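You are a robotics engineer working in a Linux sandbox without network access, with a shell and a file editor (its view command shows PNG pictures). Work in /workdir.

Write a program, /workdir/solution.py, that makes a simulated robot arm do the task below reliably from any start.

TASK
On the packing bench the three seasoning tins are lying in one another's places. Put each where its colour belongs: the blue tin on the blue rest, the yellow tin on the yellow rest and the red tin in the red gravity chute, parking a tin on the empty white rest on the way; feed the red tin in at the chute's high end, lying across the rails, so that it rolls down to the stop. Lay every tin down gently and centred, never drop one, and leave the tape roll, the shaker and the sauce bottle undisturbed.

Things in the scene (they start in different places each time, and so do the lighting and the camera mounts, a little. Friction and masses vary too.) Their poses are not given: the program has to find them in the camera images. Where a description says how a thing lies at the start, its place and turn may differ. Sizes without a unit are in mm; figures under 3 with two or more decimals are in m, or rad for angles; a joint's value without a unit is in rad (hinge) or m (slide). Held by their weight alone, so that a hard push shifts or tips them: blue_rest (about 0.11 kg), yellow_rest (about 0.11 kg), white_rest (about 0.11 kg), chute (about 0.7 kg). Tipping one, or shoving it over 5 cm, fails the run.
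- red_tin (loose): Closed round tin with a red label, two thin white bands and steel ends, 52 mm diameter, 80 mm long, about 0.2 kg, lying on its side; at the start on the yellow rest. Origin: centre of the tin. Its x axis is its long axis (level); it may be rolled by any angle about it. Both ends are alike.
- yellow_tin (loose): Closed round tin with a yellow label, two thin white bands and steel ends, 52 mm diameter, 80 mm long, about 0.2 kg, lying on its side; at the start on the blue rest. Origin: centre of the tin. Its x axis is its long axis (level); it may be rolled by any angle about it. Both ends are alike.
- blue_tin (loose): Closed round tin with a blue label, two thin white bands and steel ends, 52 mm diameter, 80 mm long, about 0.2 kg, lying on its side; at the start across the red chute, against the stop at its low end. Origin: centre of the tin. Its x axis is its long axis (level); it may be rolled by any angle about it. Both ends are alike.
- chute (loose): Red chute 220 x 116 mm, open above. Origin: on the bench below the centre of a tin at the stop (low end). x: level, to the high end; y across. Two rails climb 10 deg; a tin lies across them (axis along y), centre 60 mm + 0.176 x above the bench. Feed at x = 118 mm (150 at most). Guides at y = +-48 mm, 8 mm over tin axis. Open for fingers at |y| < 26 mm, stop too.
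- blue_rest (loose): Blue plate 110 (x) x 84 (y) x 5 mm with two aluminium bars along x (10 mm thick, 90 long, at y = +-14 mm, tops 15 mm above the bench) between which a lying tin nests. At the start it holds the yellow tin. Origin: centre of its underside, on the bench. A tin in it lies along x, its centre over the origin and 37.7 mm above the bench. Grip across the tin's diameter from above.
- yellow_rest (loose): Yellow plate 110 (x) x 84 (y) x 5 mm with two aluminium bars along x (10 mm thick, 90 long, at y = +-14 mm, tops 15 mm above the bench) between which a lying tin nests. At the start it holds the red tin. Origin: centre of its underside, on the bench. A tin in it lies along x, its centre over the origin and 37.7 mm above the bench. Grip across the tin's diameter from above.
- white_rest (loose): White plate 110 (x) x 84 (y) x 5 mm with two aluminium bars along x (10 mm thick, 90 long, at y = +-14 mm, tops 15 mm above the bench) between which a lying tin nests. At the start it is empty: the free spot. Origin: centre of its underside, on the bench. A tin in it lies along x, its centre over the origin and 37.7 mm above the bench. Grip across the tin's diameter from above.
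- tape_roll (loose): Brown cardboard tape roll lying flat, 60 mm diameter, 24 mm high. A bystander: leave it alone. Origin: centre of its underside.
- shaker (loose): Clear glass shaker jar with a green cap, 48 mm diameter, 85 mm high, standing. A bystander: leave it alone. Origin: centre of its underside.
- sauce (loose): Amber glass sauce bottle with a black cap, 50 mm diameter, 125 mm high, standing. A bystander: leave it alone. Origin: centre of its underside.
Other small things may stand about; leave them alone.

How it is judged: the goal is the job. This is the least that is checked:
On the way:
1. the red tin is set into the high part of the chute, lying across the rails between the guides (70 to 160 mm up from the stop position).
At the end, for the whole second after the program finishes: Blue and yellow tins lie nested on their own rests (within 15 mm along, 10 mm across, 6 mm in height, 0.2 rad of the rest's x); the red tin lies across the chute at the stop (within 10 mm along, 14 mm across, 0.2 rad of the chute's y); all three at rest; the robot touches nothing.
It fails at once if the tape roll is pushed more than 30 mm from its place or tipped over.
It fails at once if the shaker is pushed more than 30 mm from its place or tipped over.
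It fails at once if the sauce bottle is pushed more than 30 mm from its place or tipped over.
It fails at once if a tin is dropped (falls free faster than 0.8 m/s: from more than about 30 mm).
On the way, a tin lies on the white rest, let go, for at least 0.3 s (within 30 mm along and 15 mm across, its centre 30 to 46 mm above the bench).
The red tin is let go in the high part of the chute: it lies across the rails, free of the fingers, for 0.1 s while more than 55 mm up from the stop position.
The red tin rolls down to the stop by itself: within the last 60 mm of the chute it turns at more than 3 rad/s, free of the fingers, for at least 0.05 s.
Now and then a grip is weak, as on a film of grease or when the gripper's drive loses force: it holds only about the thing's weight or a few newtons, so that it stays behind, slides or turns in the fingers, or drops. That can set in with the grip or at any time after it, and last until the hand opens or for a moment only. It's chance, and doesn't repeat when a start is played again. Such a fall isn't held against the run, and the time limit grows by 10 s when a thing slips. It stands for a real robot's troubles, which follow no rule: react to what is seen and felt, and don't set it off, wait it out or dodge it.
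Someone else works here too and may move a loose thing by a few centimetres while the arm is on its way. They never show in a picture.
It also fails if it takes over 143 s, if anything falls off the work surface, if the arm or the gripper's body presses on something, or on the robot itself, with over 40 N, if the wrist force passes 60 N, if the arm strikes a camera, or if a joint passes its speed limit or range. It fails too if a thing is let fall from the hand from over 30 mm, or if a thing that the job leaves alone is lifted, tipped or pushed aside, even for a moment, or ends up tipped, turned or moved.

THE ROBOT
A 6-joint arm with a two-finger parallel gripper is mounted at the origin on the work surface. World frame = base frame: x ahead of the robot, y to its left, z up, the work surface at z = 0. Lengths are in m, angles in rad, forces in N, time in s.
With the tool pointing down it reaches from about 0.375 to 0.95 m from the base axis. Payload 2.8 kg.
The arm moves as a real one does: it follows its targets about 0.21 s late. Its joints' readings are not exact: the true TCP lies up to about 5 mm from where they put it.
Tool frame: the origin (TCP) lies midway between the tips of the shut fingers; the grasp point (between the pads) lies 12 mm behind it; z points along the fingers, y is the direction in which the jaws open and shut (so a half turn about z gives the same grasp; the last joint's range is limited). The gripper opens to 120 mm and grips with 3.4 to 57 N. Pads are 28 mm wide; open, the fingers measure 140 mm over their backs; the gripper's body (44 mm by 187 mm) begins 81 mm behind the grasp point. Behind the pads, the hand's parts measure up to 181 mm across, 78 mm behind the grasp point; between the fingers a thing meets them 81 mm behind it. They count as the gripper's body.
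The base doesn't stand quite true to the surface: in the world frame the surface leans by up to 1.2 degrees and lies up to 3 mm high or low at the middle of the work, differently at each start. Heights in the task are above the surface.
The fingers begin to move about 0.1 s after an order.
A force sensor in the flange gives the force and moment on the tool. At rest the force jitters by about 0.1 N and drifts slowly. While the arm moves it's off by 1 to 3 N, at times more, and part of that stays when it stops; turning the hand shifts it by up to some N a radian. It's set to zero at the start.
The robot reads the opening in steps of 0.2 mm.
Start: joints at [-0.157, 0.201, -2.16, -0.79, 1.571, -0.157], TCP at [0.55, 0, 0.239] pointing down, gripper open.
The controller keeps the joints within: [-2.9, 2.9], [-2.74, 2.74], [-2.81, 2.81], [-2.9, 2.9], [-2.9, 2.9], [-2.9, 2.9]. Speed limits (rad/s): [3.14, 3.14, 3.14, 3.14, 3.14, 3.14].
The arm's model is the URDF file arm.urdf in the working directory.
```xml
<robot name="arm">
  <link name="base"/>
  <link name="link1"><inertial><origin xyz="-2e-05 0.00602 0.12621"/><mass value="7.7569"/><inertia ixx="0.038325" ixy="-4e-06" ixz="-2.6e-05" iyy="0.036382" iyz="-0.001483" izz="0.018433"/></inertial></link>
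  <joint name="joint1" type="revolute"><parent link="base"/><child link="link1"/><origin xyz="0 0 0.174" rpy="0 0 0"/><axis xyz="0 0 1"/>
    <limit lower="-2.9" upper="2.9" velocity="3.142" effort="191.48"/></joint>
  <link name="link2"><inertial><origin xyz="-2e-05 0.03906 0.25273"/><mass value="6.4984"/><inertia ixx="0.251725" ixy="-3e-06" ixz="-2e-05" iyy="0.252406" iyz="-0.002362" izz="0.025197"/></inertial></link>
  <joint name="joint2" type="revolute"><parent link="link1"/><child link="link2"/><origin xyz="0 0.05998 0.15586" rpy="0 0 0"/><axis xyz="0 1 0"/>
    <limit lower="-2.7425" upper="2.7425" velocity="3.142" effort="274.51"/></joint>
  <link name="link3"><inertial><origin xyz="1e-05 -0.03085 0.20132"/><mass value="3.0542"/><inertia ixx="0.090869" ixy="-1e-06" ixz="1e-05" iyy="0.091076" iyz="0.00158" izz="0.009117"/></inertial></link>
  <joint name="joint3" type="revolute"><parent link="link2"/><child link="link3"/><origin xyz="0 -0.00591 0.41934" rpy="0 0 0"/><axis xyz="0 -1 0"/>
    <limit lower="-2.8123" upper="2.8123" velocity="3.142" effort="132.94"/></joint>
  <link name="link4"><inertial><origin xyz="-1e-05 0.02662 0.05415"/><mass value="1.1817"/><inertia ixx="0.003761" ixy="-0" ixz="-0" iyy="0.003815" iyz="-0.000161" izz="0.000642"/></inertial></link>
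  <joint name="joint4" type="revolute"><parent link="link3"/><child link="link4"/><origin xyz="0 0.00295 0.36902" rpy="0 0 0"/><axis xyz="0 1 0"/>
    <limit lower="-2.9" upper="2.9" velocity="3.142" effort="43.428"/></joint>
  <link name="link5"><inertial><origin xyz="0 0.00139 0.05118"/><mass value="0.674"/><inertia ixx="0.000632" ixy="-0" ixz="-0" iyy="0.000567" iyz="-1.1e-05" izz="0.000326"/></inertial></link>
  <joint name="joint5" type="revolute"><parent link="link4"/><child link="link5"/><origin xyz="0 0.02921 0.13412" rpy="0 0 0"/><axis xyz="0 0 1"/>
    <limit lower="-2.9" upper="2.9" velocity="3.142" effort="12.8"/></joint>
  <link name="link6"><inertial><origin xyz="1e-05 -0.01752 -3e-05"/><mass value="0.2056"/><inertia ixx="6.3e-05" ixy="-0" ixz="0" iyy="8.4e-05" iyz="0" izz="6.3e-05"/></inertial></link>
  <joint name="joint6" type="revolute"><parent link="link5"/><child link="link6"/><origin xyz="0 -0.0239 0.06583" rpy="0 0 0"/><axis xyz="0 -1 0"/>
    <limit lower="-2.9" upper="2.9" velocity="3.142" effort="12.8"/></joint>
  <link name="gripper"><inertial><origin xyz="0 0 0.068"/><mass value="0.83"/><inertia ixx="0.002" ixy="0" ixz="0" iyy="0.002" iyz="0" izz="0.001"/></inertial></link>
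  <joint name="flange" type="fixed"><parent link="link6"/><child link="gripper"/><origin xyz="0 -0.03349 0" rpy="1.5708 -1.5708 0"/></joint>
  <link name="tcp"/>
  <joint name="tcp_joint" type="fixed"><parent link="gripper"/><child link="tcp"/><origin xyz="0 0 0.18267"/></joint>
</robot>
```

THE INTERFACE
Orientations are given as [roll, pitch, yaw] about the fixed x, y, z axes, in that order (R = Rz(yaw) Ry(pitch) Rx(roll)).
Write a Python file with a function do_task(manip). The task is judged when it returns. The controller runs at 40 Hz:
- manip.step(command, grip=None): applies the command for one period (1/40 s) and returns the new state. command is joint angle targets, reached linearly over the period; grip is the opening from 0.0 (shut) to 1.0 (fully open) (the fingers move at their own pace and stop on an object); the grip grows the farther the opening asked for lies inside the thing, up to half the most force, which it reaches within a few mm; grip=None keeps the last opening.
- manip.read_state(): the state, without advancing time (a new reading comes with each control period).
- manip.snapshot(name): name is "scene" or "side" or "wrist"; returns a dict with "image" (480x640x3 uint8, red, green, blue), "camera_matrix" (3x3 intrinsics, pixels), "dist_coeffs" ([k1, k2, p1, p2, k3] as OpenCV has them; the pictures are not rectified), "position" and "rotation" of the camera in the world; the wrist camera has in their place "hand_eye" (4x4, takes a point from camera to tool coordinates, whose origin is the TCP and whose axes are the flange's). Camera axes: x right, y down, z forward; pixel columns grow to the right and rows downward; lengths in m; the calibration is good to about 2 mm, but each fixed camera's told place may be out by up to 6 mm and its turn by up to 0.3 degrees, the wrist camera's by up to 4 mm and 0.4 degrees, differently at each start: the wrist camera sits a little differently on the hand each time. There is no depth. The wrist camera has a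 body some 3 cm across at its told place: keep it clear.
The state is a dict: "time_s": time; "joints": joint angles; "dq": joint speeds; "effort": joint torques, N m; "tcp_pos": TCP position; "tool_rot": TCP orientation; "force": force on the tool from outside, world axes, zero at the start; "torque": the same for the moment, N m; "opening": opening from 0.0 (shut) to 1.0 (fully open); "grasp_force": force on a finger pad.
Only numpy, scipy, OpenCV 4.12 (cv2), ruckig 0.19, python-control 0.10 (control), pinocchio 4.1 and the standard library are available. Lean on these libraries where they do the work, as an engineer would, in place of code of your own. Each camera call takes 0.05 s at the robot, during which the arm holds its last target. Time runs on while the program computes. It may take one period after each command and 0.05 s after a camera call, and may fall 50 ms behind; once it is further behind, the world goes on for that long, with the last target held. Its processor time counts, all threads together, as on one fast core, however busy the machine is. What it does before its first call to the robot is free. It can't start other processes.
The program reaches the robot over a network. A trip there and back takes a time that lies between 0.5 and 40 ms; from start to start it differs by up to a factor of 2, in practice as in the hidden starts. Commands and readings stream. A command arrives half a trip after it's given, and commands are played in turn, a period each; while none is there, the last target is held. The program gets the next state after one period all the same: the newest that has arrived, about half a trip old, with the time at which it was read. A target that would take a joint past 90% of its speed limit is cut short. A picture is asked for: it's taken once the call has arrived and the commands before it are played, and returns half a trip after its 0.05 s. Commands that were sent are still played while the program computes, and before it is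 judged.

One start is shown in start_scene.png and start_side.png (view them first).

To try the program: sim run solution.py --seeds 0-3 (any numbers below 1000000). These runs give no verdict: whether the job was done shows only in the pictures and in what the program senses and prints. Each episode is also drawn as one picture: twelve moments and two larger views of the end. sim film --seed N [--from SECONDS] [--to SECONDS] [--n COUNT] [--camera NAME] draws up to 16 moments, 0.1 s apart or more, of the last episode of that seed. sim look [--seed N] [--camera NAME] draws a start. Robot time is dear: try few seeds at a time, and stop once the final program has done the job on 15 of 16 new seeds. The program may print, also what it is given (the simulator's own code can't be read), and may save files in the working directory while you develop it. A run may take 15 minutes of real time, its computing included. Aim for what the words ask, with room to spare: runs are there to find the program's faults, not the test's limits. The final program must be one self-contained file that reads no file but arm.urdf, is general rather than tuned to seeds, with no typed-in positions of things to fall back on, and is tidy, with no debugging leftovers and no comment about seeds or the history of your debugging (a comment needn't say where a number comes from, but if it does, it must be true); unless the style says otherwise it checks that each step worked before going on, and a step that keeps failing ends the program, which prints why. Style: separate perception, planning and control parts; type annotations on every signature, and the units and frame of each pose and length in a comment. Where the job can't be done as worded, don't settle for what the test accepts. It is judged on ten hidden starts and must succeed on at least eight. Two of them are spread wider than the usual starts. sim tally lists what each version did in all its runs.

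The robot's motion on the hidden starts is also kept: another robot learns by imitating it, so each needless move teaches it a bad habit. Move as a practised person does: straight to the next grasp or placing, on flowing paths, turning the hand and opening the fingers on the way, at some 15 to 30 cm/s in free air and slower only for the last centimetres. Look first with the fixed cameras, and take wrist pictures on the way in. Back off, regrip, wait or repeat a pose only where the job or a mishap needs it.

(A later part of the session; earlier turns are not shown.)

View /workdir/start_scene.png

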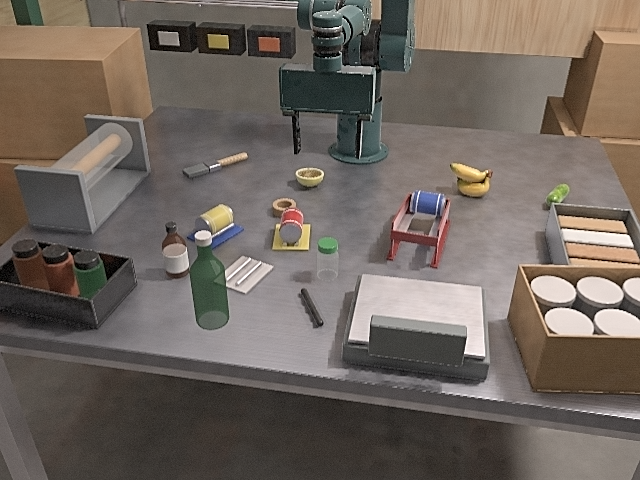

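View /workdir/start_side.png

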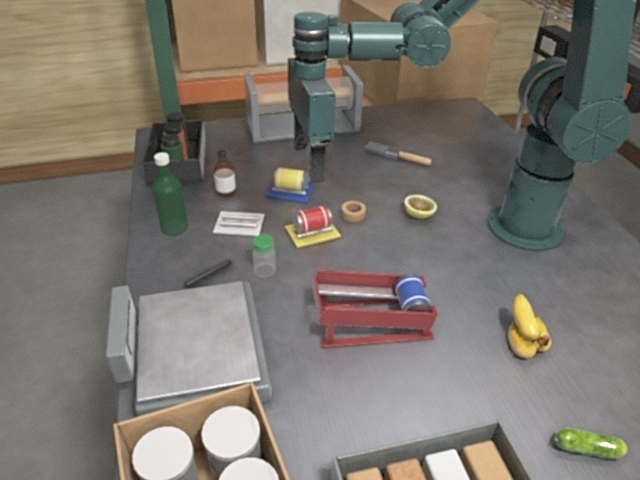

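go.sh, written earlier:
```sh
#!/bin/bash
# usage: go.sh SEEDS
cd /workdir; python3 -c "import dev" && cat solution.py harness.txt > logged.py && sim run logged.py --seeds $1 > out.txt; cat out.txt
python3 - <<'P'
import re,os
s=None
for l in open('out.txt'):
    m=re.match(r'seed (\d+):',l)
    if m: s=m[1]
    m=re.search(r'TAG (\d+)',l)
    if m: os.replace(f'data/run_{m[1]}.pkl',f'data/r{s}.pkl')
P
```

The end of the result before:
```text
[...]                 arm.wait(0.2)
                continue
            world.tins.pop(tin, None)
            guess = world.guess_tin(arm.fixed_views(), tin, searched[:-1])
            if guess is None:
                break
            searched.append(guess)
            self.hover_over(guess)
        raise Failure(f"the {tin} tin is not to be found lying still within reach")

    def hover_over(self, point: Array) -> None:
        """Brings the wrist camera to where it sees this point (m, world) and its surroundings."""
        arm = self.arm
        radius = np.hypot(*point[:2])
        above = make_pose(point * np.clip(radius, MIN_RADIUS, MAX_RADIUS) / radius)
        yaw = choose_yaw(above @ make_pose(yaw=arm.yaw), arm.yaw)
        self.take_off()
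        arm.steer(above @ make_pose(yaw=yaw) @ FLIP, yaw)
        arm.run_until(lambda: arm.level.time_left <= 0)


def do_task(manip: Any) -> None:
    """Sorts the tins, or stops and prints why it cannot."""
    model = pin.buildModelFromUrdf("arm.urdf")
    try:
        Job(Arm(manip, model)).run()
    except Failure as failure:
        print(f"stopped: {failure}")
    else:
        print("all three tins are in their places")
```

```bash
cd /workdir && cat src/0_head.py src/1_vision.py
```

```bash
cd /workdir && cat src/2_survey.py src/3_world.py
```

```bash
cd /workdir && cat src/4_plan.py src/5_control.py
```

```bash
cd /workdir && cat src/6_job.py; cat ed.py go.sh; sim tally
```

```text
"""Puts three seasoning tins back in their places, parking one on the white rest.

Units are m, rad, s and N, and px in pictures.  A pose is a 4x4 matrix that takes
points from a thing's own frame to the world frame, unless its comment names another.
"""
from __future__ import annotations

import itertools
from collections import deque
from dataclasses import dataclass
from functools import lru_cache
from typing import Any, Callable, Iterable, Sequence

import cv2
import numpy as np
import pinocchio as pin
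import ruckig
from scipy.interpolate import CubicHermiteSpline
from scipy.ndimage import maximum_filter

cv2.setNumThreads(1)
Array = np.ndarray


class Failure(Exception):
    """The job cannot go on; the message says why."""


class Mishap(Exception):
    """A step went wrong and may be tried again."""


class Slip(Mishap):
    """The carried tin has left the fingers."""


# ======================================================================================
# Geometry and models of the things
# ======================================================================================

def make_pose(xyz: Sequence[float] = (0, 0, 0), yaw: float = 0.0, pitch: float = 0.0,
              roll: float = 0.0) -> Array:
    """Pose from a position (m) and angles (rad) about the parent's fixed axes."""
    pose = np.eye(4)
    pose[:3, :3] = pin.rpy.rpyToMatrix(float(roll), float(pitch), float(yaw))
    pose[:3, 3] = xyz
    return pose


def apply(pose: Array, points: Array) -> Array:
    """Points (m) taken from a pose's own frame to its parent's."""
    return points @ pose[:3, :3].T + pose[:3, 3]


def relative(frame: Array, pose: Array) -> Array:
    """A world pose expressed in the given frame."""
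    return np.linalg.inv(frame) @ pose


def heading(pose: Array) -> float:
    """Direction of the pose's x axis about the parent's z (rad)."""
    return float(np.arctan2(pose[1, 0], pose[0, 0]))


def slope(pose: Array) -> float:
    """Angle (rad) by which the pose's x axis dips towards the parent's -z."""
    return float(-np.arcsin(np.clip(pose[2, 0], -1, 1)))


def wrap(angle: float, period: float = np.pi) -> float:
    """The angle (rad) nearest to zero that differs from this one by whole periods."""
    return (angle + period / 2) % period - period / 2


def span(reach: float, step: float) -> Array:
    """Evenly spaced values from -reach to reach, zero among them."""
    count = round(reach / step)
    return np.arange(-count, count + 1) * step


BENCH, RED, YELLOW, BLUE, AMBER, WHITE, STEEL, BAND, HAND = range(9)    # materials
COLOURS = {"red": RED, "yellow": YELLOW, "blue": BLUE, "white": WHITE}
HUES = np.zeros((9, 2))    # R - G and G - B over brightness, by material
HUES[[RED, YELLOW, BLUE, AMBER]] = (0.9, 0.0), (0.1, 0.6), (-0.3, -0.55), (0.3, 0.14)

TIN_RADIUS, TIN_HALF_LENGTH = 0.026, 0.040    # m
CHUTE_SLOPE = np.radians(10.0)                # rad
FEED_X = 0.118                                # m, chute frame
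MAX_GAP = 0.120                               # m between the open pads

# Poses of a tin that lies in a holder, in the holder's frame.
REST_SEAT = make_pose((0, 0, 0.0377))
STOP_SEAT = make_pose((0, 0, 0.060), np.pi / 2)
FEED_SEAT = make_pose((FEED_X, 0, 0.060 + FEED_X * np.tan(CHUTE_SLOPE)), np.pi / 2)


@dataclass(frozen=True, eq=False)
class Hold:
    """A way of gripping a tin."""
    width: float         # m between the pads
    open_gap: float      # m between the pads on the way in and out
    depth: float         # m from the TCP back to the tin's centre
    turn: float          # rad about z from the tool's x axis to the tin's

    def grip(self, centre: float) -> Array:
        """Pose of the tin in the tool frame, lying at `centre` (m) along the tool's y."""
        return make_pose((0, centre, -self.depth), self.turn)


BY_SIDES = Hold(2 * TIN_RADIUS, 0.078, 0.012, 0.0)
BY_ENDS = Hold(2 * TIN_HALF_LENGTH, 0.098, 0.006, np.pi / 2)    # for a tin that has rolled away


@dataclass
class Solid:
    """A box, or a cylinder along its own x axis."""
    pose: Array          # of its centre, body frame
    half: Array          # half sizes, m
    material: int
    is_round: bool = False


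def box(x: Sequence[float], y: Sequence[float], z: Sequence[float], material: int,
        frame: Array = np.eye(4)) -> Solid:
    """Box between the given bounds (mm, in `frame`, itself a pose in the body frame)."""
    bounds = np.array([x, y, z]) / 1000
    return Solid(frame @ make_pose(bounds.mean(1)), np.ptp(bounds, axis=1) / 2, material)


def cylinder(x: Sequence[float], y: float, z: float, radius: float, material: int) -> Solid:
    """Cylinder along x (all in mm, body frame)."""
    solid = box(x, (y - radius, y + radius), (z - radius, z + radius), material)
    solid.is_round = True
    return solid


class Body:
    """A rigid set of solids that can be ray-cast and outlined."""

    def __init__(self, solids: Sequence[Solid], spacing: float = 0.006) -> None:
        self.solids = list(solids)
        self.spacing = spacing                                   # m between edge points
        self._poses = np.array([s.pose for s in solids])         # body frame
        self._halves = np.array([s.half for s in solids])        # m
        self._materials = np.array([s.material for s in solids])
        self._round = np.array([s.is_round for s in solids])
        self._fixed_edges = [edge for s in solids for edge in self._edges_of(s)]

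    def _along(self, half: float) -> Array:
        """Places (m) of the points on a straight edge of this half length."""
        count = max(1, round(2 * half / self.spacing))
        return (2 * (np.arange(count) + 0.5) / count - 1) * half

    def _edges_of(self, solid: Solid) -> Iterable[tuple[Array, Array]]:
        """Points (m) and tangents of a box's edges or a cylinder's rims, body frame."""
        rotation = solid.pose[:3, :3]
        if solid.is_round:
            angle = self._along(np.pi * solid.half[1]) / solid.half[1]
            cos, sin, zero = np.cos(angle), np.sin(angle), 0 * angle
            for end in (-1, 1):
                yield (apply(solid.pose, np.c_[zero + end, cos, sin] * solid.half),
                       np.c_[zero, -sin, cos] @ rotation.T)
            return
        for axis, a, b in itertools.product(range(3), (-1, 1), (-1, 1)):
            if solid.half[axis] > 0.0025:
                along = self._along(solid.half[axis])
                points = np.tile(np.roll([0, a, b], axis) * solid.half, (len(along), 1))
                points[:, axis] = along
                yield apply(solid.pose, points), np.tile(rotation[:, axis], (len(along), 1))

    def outline(self, eye: Array) -> tuple[Array, Array]:
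        """Edge points (m) and tangents for a camera at `eye` (m), all in the body frame."""
        edges = list(self._fixed_edges)
        for solid in itertools.compress(self.solids, self._round):
            _, y, z = (eye - solid.pose[:3, 3]) @ solid.pose[:3, :3]
            spread = np.arccos(min(1.0, solid.half[1] / np.hypot(y, z)))
            along = self._along(solid.half[0])
            for angle in np.arctan2(z, y) + np.array([-spread, spread]):
                points = np.tile([0, np.cos(angle), np.sin(angle)] * solid.half, (len(along), 1))
                points[:, 0] = along
                edges.append((apply(solid.pose, points),
                              np.tile(solid.pose[:3, 0], (len(along), 1))))
        return np.vstack([e[0] for e in edges]), np.vstack([e[1] for e in edges])

    def cast(self, eye: Array, rays: Array) -> tuple[Array, Array]:
        """Distance (m) to the first hit of unit rays from `eye` (body frame), and its material."""
        axes = self._poses[:, :3, :3].transpose(0, 2, 1)
        start = axes @ (eye - self._poses[:, :3, 3])[:, :, None]     # solid, axis, 1
        way = axes @ rays.T + 1e-12                                  # solid, axis, ray
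        middle, width = -start / way, np.abs(self._halves[:, :, None] / way)
        near, far = middle - width, middle + width
        if self._round.any():
            s, w = start[self._round, 1:], way[self._round, 1:]
            a, b = (w * w).sum(1), (s * w).sum(1)
            square = b * b - a * ((s * s).sum(1) - self._halves[self._round, 1:2] ** 2)
            root = np.where(square > 0, np.sqrt(np.abs(square)), -1.0)
            near[self._round, 1], far[self._round, 1] = (-b - root) / a, (root - b) / a
        near, far = near.max(1), far.min(1)
        distance = np.where((near < far) & (near > 0), near, np.inf)
        return distance.min(0), self._materials[distance.argmin(0)]

    def carrying(self, other: Body, seat: Array) -> Body:
        """This body together with another, whose pose in this one's frame is `seat`."""
        moved = [Solid(seat @ s.pose, s.half, s.material, s.is_round) for s in other.solids]
        return Body(self.solids + moved, 1.3 * self.spacing)


def tin_body(colour: int) -> Body:
    solids = [cylinder((-23.4, 23.4), 0, 0, 26, colour)]
    for side in (-1, 1):
        for low, high, material in ((23.4, 26.5, BAND), (26.5, 34.5, colour), (34.5, 40, STEEL)):
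            solids.append(cylinder((side * low, side * high), 0, 0, 26, material))
    return Body(solids, 0.005)


def rest_body(colour: int) -> Body:
    underside = 4.8 if colour == WHITE else 0.0    # only a white plate's top face stands out
    return Body([box((-55, 55), (-42, 42), (underside, 5), colour)]
                + [cylinder((-45, 45), y, 10, 5, STEEL) for y in (-14, 14)], 0.004)


def chute_body() -> Body:
    ramp = make_pose((0, 0, 0.060), pitch=-CHUTE_SLOPE)    # x up the rails, chute frame
    solids = [box((181, 185), (-52, 52), (-32, -10), RED, ramp)]                  # end bar
    for s in (-1, 1):
        solids += [box((-34, 181), (48 * s, 52 * s), (-32, 8), RED, ramp),        # guide
                   box((-34, -26), (28 * s, 48 * s), (-32, 8), RED, ramp),        # stop
                   box((-26, 181), (26 * s, 48 * s), (-30, -26), STEEL, ramp),    # rail
                   box((-34, 181), (42 * s, 58 * s), (0, 4), RED),                # foot
                   box((159, 174), (48 * s, 52 * s), (4, 60), RED),               # legs
                   box((-28, -13), (48 * s, 52 * s), (4, 26), RED)]
    return Body(solids, 0.008)


@lru_cache(maxsize=None)
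def hand_body(gap_mm: int) -> Body:
    """What the hand hides at this opening, with a margin; tool frame."""
    h = gap_mm / 2
    solids = [box((-26, 26), (-95, 95), (-175, -98), HAND)]
    for s in (-1, 1):
        solids += [box((-16, 16), (s * (h - 1), s * (h + 12)), (-80, 2), HAND),
                   box((-18, 18), (s * (h - 2), s * (h + 50)), (-100, -78), HAND)]
    return Body(solids, 1.0)


TINS = {name: tin_body(COLOURS[name]) for name in ("red", "yellow", "blue")}
HOLDERS = {name: rest_body(COLOURS[name]) for name in ("white", "yellow", "blue")}
HOLDERS["chute"] = chute_body()
START = {"yellow": "red", "blue": "yellow", "chute": "blue"}      # holder: the tin in it
HOME = {"red": "chute", "yellow": "yellow", "blue": "blue"}       # tin: its holder
Placed = tuple[Body, Array]                                       # a body and its pose


def resting_seat(holder: str) -> Array:
    """Pose of a tin at rest in this holder, holder frame."""
    return STOP_SEAT if holder == "chute" else REST_SEAT


# ======================================================================================
# Perception: pictures and model fitting
# ======================================================================================

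COLOUR_STEP, GREY_STEP = 0.22, 0.16    # change of features across a clear edge


@lru_cache(maxsize=None)
def rectifier(matrix: tuple[float, ...], distortion: tuple[float, ...],
              size: tuple[int, int]) -> tuple[Array, Array]:
    k = np.reshape(matrix, (3, 3))
    return cv2.initUndistortRectifyMap(k, np.array(distortion), None, k, size, cv2.CV_16SC2)


class View:
    """A rectified picture, as two hue channels and log brightness, with its camera."""

    def __init__(self, shot: dict[str, Any], pose: Array, hand: Placed) -> None:
        self.pose = pose                                  # of the camera
        self.hand = hand                                  # as it stood for the picture
        self.matrix = np.asarray(shot["camera_matrix"], float)
        self.size = shot["image"].shape[1::-1]            # px
        maps = rectifier(tuple(self.matrix.ravel()), tuple(shot["dist_coeffs"]), self.size)
        image = cv2.remap(shot["image"], *maps, cv2.INTER_LINEAR, borderMode=cv2.BORDER_REPLICATE)
        red, green, blue = cv2.split(cv2.GaussianBlur(image.astype(np.float32), (3, 3), 0.6))
        light = (red + green + blue) / 3 + 30
        hues = [(red - green) / light, (green - blue) / light]
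        self.features = cv2.merge([h - np.median(h[::12, ::12]) for h in hues] + [cv2.log(light)])

    @property
    def eye(self) -> Array:
        """Position of the camera (m, world)."""
        return self.pose[:3, 3]

    def project(self, points: Array) -> Array:
        """Pixels of world points (m)."""
        scaled = (points - self.eye) @ (self.matrix @ self.pose[:3, :3].T).T
        return scaled[..., :2] / np.maximum(scaled[..., 2:], 1e-3)

    def normals(self, points: Array, tangents: Array) -> Array:
        """Unit normals, in the picture, of edges through world points (m)."""
        along = self.project(points + 1e-4 * tangents) - self.project(points)
        return along[..., ::-1] * (-1, 1) / (np.linalg.norm(along, axis=-1, keepdims=True) + 1e-12)

    def rays(self, pixels: Array) -> Array:
        """Unit rays (world) through pixels."""
        back = self.pose[:3, :3] @ np.linalg.inv(self.matrix)
        rays = np.c_[pixels, np.ones(len(pixels))] @ back.T
        return rays / np.linalg.norm(rays, axis=1, keepdims=True)

    def contains(self, pixels: Array) -> Array:
        return ((pixels > 4) & (pixels < np.subtract(self.size, 5))).all(-1)

    def sample(self, pixels: Array) -> Array:
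        """Features at a 2-D array of pixels."""
        return cv2.remap(self.features, pixels.astype(np.float32, copy=False), None,
                         cv2.INTER_LINEAR, borderMode=cv2.BORDER_REPLICATE)

    def pixel_size(self, point: Array) -> float:
        """Width (m) of a pixel at a world point (m)."""
        return float(np.linalg.norm(point - self.eye) / self.matrix[0, 0])

    def cast(self, pixels: Array, things: Sequence[Placed]) -> tuple[Array, Array]:
        """Distance (m) and material of what these things and the hand show at the pixels."""
        rays = self.rays(pixels)
        depth, material = np.full(len(rays), np.inf), np.full(len(rays), BENCH)
        for body, pose in [*things, self.hand]:
            distance, hit = body.cast((self.eye - pose[:3, 3]) @ pose[:3, :3], rays @ pose[:3, :3])
            material = np.where(distance < depth, hit, material)
            depth = np.minimum(depth, distance)
        return depth, material


@dataclass
class Edges:
    """Points of a body at which one picture should show a change of material."""
    points: Array        # m, body frame
    tangents: Array      # body frame
    changes: Array       # unit change of the features along the normal

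    def thinned(self, count: int) -> Edges:
        keep = np.linspace(0, len(self.points) - 1, min(count, len(self.points))).astype(int)
        return Edges(self.points[keep], self.tangents[keep], self.changes[keep])

    def shares(self) -> Array:
        """Weights that sum to one, with the few edges that run one way given more say."""
        lengthwise = np.abs(self.tangents[:, 0]) > 0.9
        weights = np.where(lengthwise, lengthwise.mean(), 1 - lengthwise.mean()).clip(0.2) ** -0.7
        return weights / weights.sum()

    def strength(self, change: Array) -> Array:
        """How well feature changes (any, point, channel) suit the edges; 1 is a clear edge."""
        expected = (self.changes / (COLOUR_STEP, COLOUR_STEP, GREY_STEP)).astype(np.float32)
        strength = sum(change[..., i] * expected[:, i] for i in range(3))
        grey = ~self.changes[:, :2].any(1)
        if grey.any():    # in glare the bench outshines the white plate: this counts, but less
            strength[:, grey] = np.maximum(strength[:, grey], 0.8 * np.tanh(-strength[:, grey]))
        return strength


@dataclass
class Fit:
    pose: Array
    support: float = 0.0     # share of the expected edge points that the picture shows
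    count: int = 0           # expected edge points


def visible_edges(view: View, body: Body, pose: Array, others: Sequence[Placed]) -> Edges:
    """The body's unhidden edges that part two materials which can be told apart."""
    points, tangents = body.outline((view.eye - pose[:3, 3]) @ pose[:3, :3])
    world = apply(pose, points)
    pixels = view.project(world)
    things = [(body, pose), *others]
    depth, _ = view.cast(pixels, things)
    keep = view.contains(pixels) & (depth > np.linalg.norm(world - view.eye, axis=1) - 0.002)
    points, tangents, world, pixels = points[keep], tangents[keep], world[keep], pixels[keep]
    across = 1.5 * view.normals(world, tangents @ pose[:3, :3].T)
    ahead, behind = view.cast(np.vstack([pixels + across, pixels - across]), things)[1].reshape(2, -1)
    hues = HUES[ahead] - HUES[behind]
    brighter = ((ahead == WHITE) * 1.0 - (behind == WHITE)) * ~hues.any(1)
    brighter += ((ahead == BAND) * 0.5 - (behind == BAND) * 0.5) * (hues[:, 0] ** 2 > 0.05)
    changes = np.c_[hues, brighter]    # a white band is brighter than a red or blue label
    size = np.linalg.norm(changes, axis=1, keepdims=True)
    keep = (size[:, 0] > 0) & (ahead != HAND) & (behind != HAND)
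    return Edges(points[keep], tangents[keep], (changes / np.maximum(size, 1e-9))[keep])


MIN_EDGE_POINTS = 14


def search(view: View, edges: Edges, poses: Sequence[Array], shifts: Array,
           step: float) -> tuple[float, Array]:
    """Best score and pose among `poses` moved by `shifts` (m, world), `step` (m) apart."""
    if len(edges.points) < MIN_EDGE_POINTS:
        return 0.0, poses[0]
    edges = edges.thinned(70)
    shares = edges.shares()
    reach = max(1.3, 0.6 * step / view.pixel_size(poses[0][:3, 3]))    # px
    camera = (view.matrix @ view.pose[:3, :3].T).T
    moves = (shifts @ camera).astype(np.float32)
    nearness = -0.5 * np.linalg.norm(shifts, axis=1)
    best = (-np.inf, poses[0])
    for pose in poses:
        world = apply(pose, edges.points)
        base = ((world - view.eye) @ camera).astype(np.float32)
        u, v, w = (moves[:, None, i] + base[:, i] for i in range(3))
        pixels = cv2.merge([u / w, v / w])
        across = (reach * view.normals(world, edges.tangents @ pose[:3, :3].T)).astype(np.float32)
        strength = edges.strength(view.sample(pixels + across) - view.sample(pixels - across))
        scores = np.clip(strength, -0.5, 1.0) @ shares + nearness
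        index = int(scores.argmax())
        if scores[index] > best[0]:
            best = (float(scores[index]), make_pose(shifts[index]) @ pose)
    return best


def edge_offsets(view: View, edges: Edges, pixels: Array, normals: Array,
                 reach: float) -> tuple[Array, Array]:
    """Offset (px) along each normal to the edge seen within `reach` (px), and its strength."""
    steps = span(reach + 1.5, 0.5)
    line = pixels + steps[:, None, None] * normals
    along = normals[:, ::-1] * (1.5, -1.5)
    profile = (view.sample(line - along) + view.sample(line) + view.sample(line + along)) / 3
    light = np.exp(profile[..., 2:])
    profile[..., :2] *= light / light.min(0)    # linear colour puts a blurred edge where it is
    strength, steps = edges.strength(profile[4:] - profile[:-4]), steps[2:-2]
    peaks = (strength[1:-1] >= strength[:-2]) & (strength[1:-1] > strength[2:])
    merit = peaks * np.minimum(strength[1:-1], 2.0) * np.exp(-(steps[1:-1, None] / reach) ** 2)
    top, each = merit.argmax(0) + 1, np.arange(len(pixels))
    before, peak, after = (strength[top + i, each] for i in (-1, 0, 1))
    fraction = np.clip(0.5 * (after - before) / np.maximum(2 * peak - before - after, 1e-6), -1, 1)
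    return steps[top] + 0.5 * fraction, np.where(merit.max(0) > 0, peak, 0.0)


def colour_share(features: Array, colour: int) -> Array:
    """How surely each feature vector shows this colour, from 0 to 1."""
    a, b = HUES[colour] / np.linalg.norm(HUES[colour])
    along = features[..., 0] * a + features[..., 1] * b
    aside = np.abs(features[..., 0] * b - features[..., 1] * a)
    return np.clip((along - 1.3 * aside - 0.04) / 0.10, 0, 1)


def colour_match(view: View, body: Body, pose: Array, others: Sequence[Placed]) -> float:
    """Share of a tin's unhidden label that shows its colour; 1 for any other body."""
    label = body.solids[0]
    if not label.is_round:
        return 1.0
    pixels = view.project(apply(pose, grid(span(0.016, 0.008), span(0.012, 0.012), span(0.012, 0.012))))
    shown = view.contains(pixels) & (view.cast(pixels, [(body, pose), *others])[1] == label.material)
    return float(colour_share(view.sample(pixels[None])[0], label.material) @ shown / max(1, shown.sum()))


def refine(view: View, body: Body, pose: Array, others: Sequence[Placed],
           freedom: Sequence[float], slack: float = 0.004) -> Fit:
    """Robust Gauss-Newton fit of the body's edges, which lie within `slack` (m) already.

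    `freedom` is how far the pose may be out: x, y, z (m) and turns about them (rad), body frame.
    """
    scale, moved = np.asarray(freedom, float), np.zeros(6)
    wide = max(3.0, slack / view.pixel_size(pose[:3, 3]))    # px
    for index, reach in enumerate((wide, (wide + 2.5) / 2, 2.5, 2.5)):
        if index % 2 == 0:
            edges = visible_edges(view, body, pose, others)
            if len(edges.points) < MIN_EDGE_POINTS:
                return Fit(pose)
        world, rotation = apply(pose, edges.points), pose[:3, :3]
        pixels = view.project(world)
        normals = view.normals(world, edges.tangents @ rotation.T)
        offsets, strength = edge_offsets(view, edges, pixels, normals, reach)
        slope = np.stack([((view.project(world + 1e-5 * axis) - pixels) * normals).sum(1) / 1e-5
                          for axis in rotation.T], 1)
        jacobian = np.c_[slope, np.cross(edges.points, slope)] * scale
        step, trust = np.zeros(6), np.clip(2 * strength - 0.3, 0, 1)
        for width in (reach, reach / 2, max(reach / 4, 0.7)):
            weighted = jacobian.T * trust / (1 + ((offsets - jacobian @ step) / width) ** 2) ** 2 / 4
            step = np.linalg.solve(weighted @ jacobian + np.eye(6), weighted @ offsets - moved)
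        moved += step
        pose = pose @ pin.exp6(step * scale).homogeneous
    tolerance = max(1.5, 0.0007 / view.pixel_size(pose[:3, 3]))    # px
    agrees = (np.abs(offsets - jacobian @ step) < tolerance) & (strength > 0.25)
    support = float(agrees @ edges.shares()) * min(1.0, 2 * colour_match(view, body, pose, others))
    return Fit(pose, support, len(agrees))


def grid(xs: Array, ys: Array, zs: Array = np.zeros(1)) -> Array:
    return np.stack(np.meshgrid(xs, ys, zs, indexing="ij"), -1).reshape(-1, 3)


# Freedoms for refine(): x, y, z (m), then turns about x, y, z (rad), body frame.
ON_PLANE = (0.02, 0.02, 0.0, 0.0, 0.0, 0.3)
HOLDER_FREEDOM = (0.02, 0.02, 0.006, 0.006, 0.006, 0.3)
TIN_FREEDOM = (0.02, 0.02, 0.02, 0.0, 0.2, 0.3)
HELD_FREEDOM = {BY_SIDES: (0.02, 0.001, 0.01, 0.0, 0.3, 0.01),
                BY_ENDS: (0.001, 0.02, 0.01, 0.0, 0.01, 0.01)}


def track(view: View, body: Body, pose: Array, others: Sequence[Placed],
          freedom: Sequence[float], reach: float = 0.065, turn: float = 0.4) -> Fit:
    """Finds a body again that may have slid by `reach` (m) and turned by `turn` (rad)."""
    step = 0.005    # m
    shifts = grid(span(reach, step), span(reach, step))
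    shifts = shifts[np.linalg.norm(shifts, axis=1) <= reach + 1e-6]
    turned = [make_pose(pose[:3, 3], yaw) @ make_pose(-pose[:3, 3]) @ pose for yaw in span(turn, 0.1)]
    _, found = search(view, visible_edges(view, body, pose, others), turned, shifts, step)
    return refine(view, body, found, others, freedom)


def sweep(view: View, body: Body, centre: Array, yaws: Array, others: Sequence[Placed],
          pitch: float = 0.0) -> Fit:
    """Finds a body at this pitch (rad) near `centre` (m, world) and one of `yaws` (rad)."""
    reach, step = 0.03, 0.005    # m
    shifts = grid(span(reach, step), span(reach, step))
    found = [search(view, visible_edges(view, body, make_pose(centre, yaw, pitch), others),
                    [make_pose(centre, yaw + turn, pitch) for turn in span(0.13, 0.13)], shifts, step)
             for yaw in yaws]
    return refine(view, body, max(found, key=lambda f: f[0])[1], others, ON_PLANE)
```

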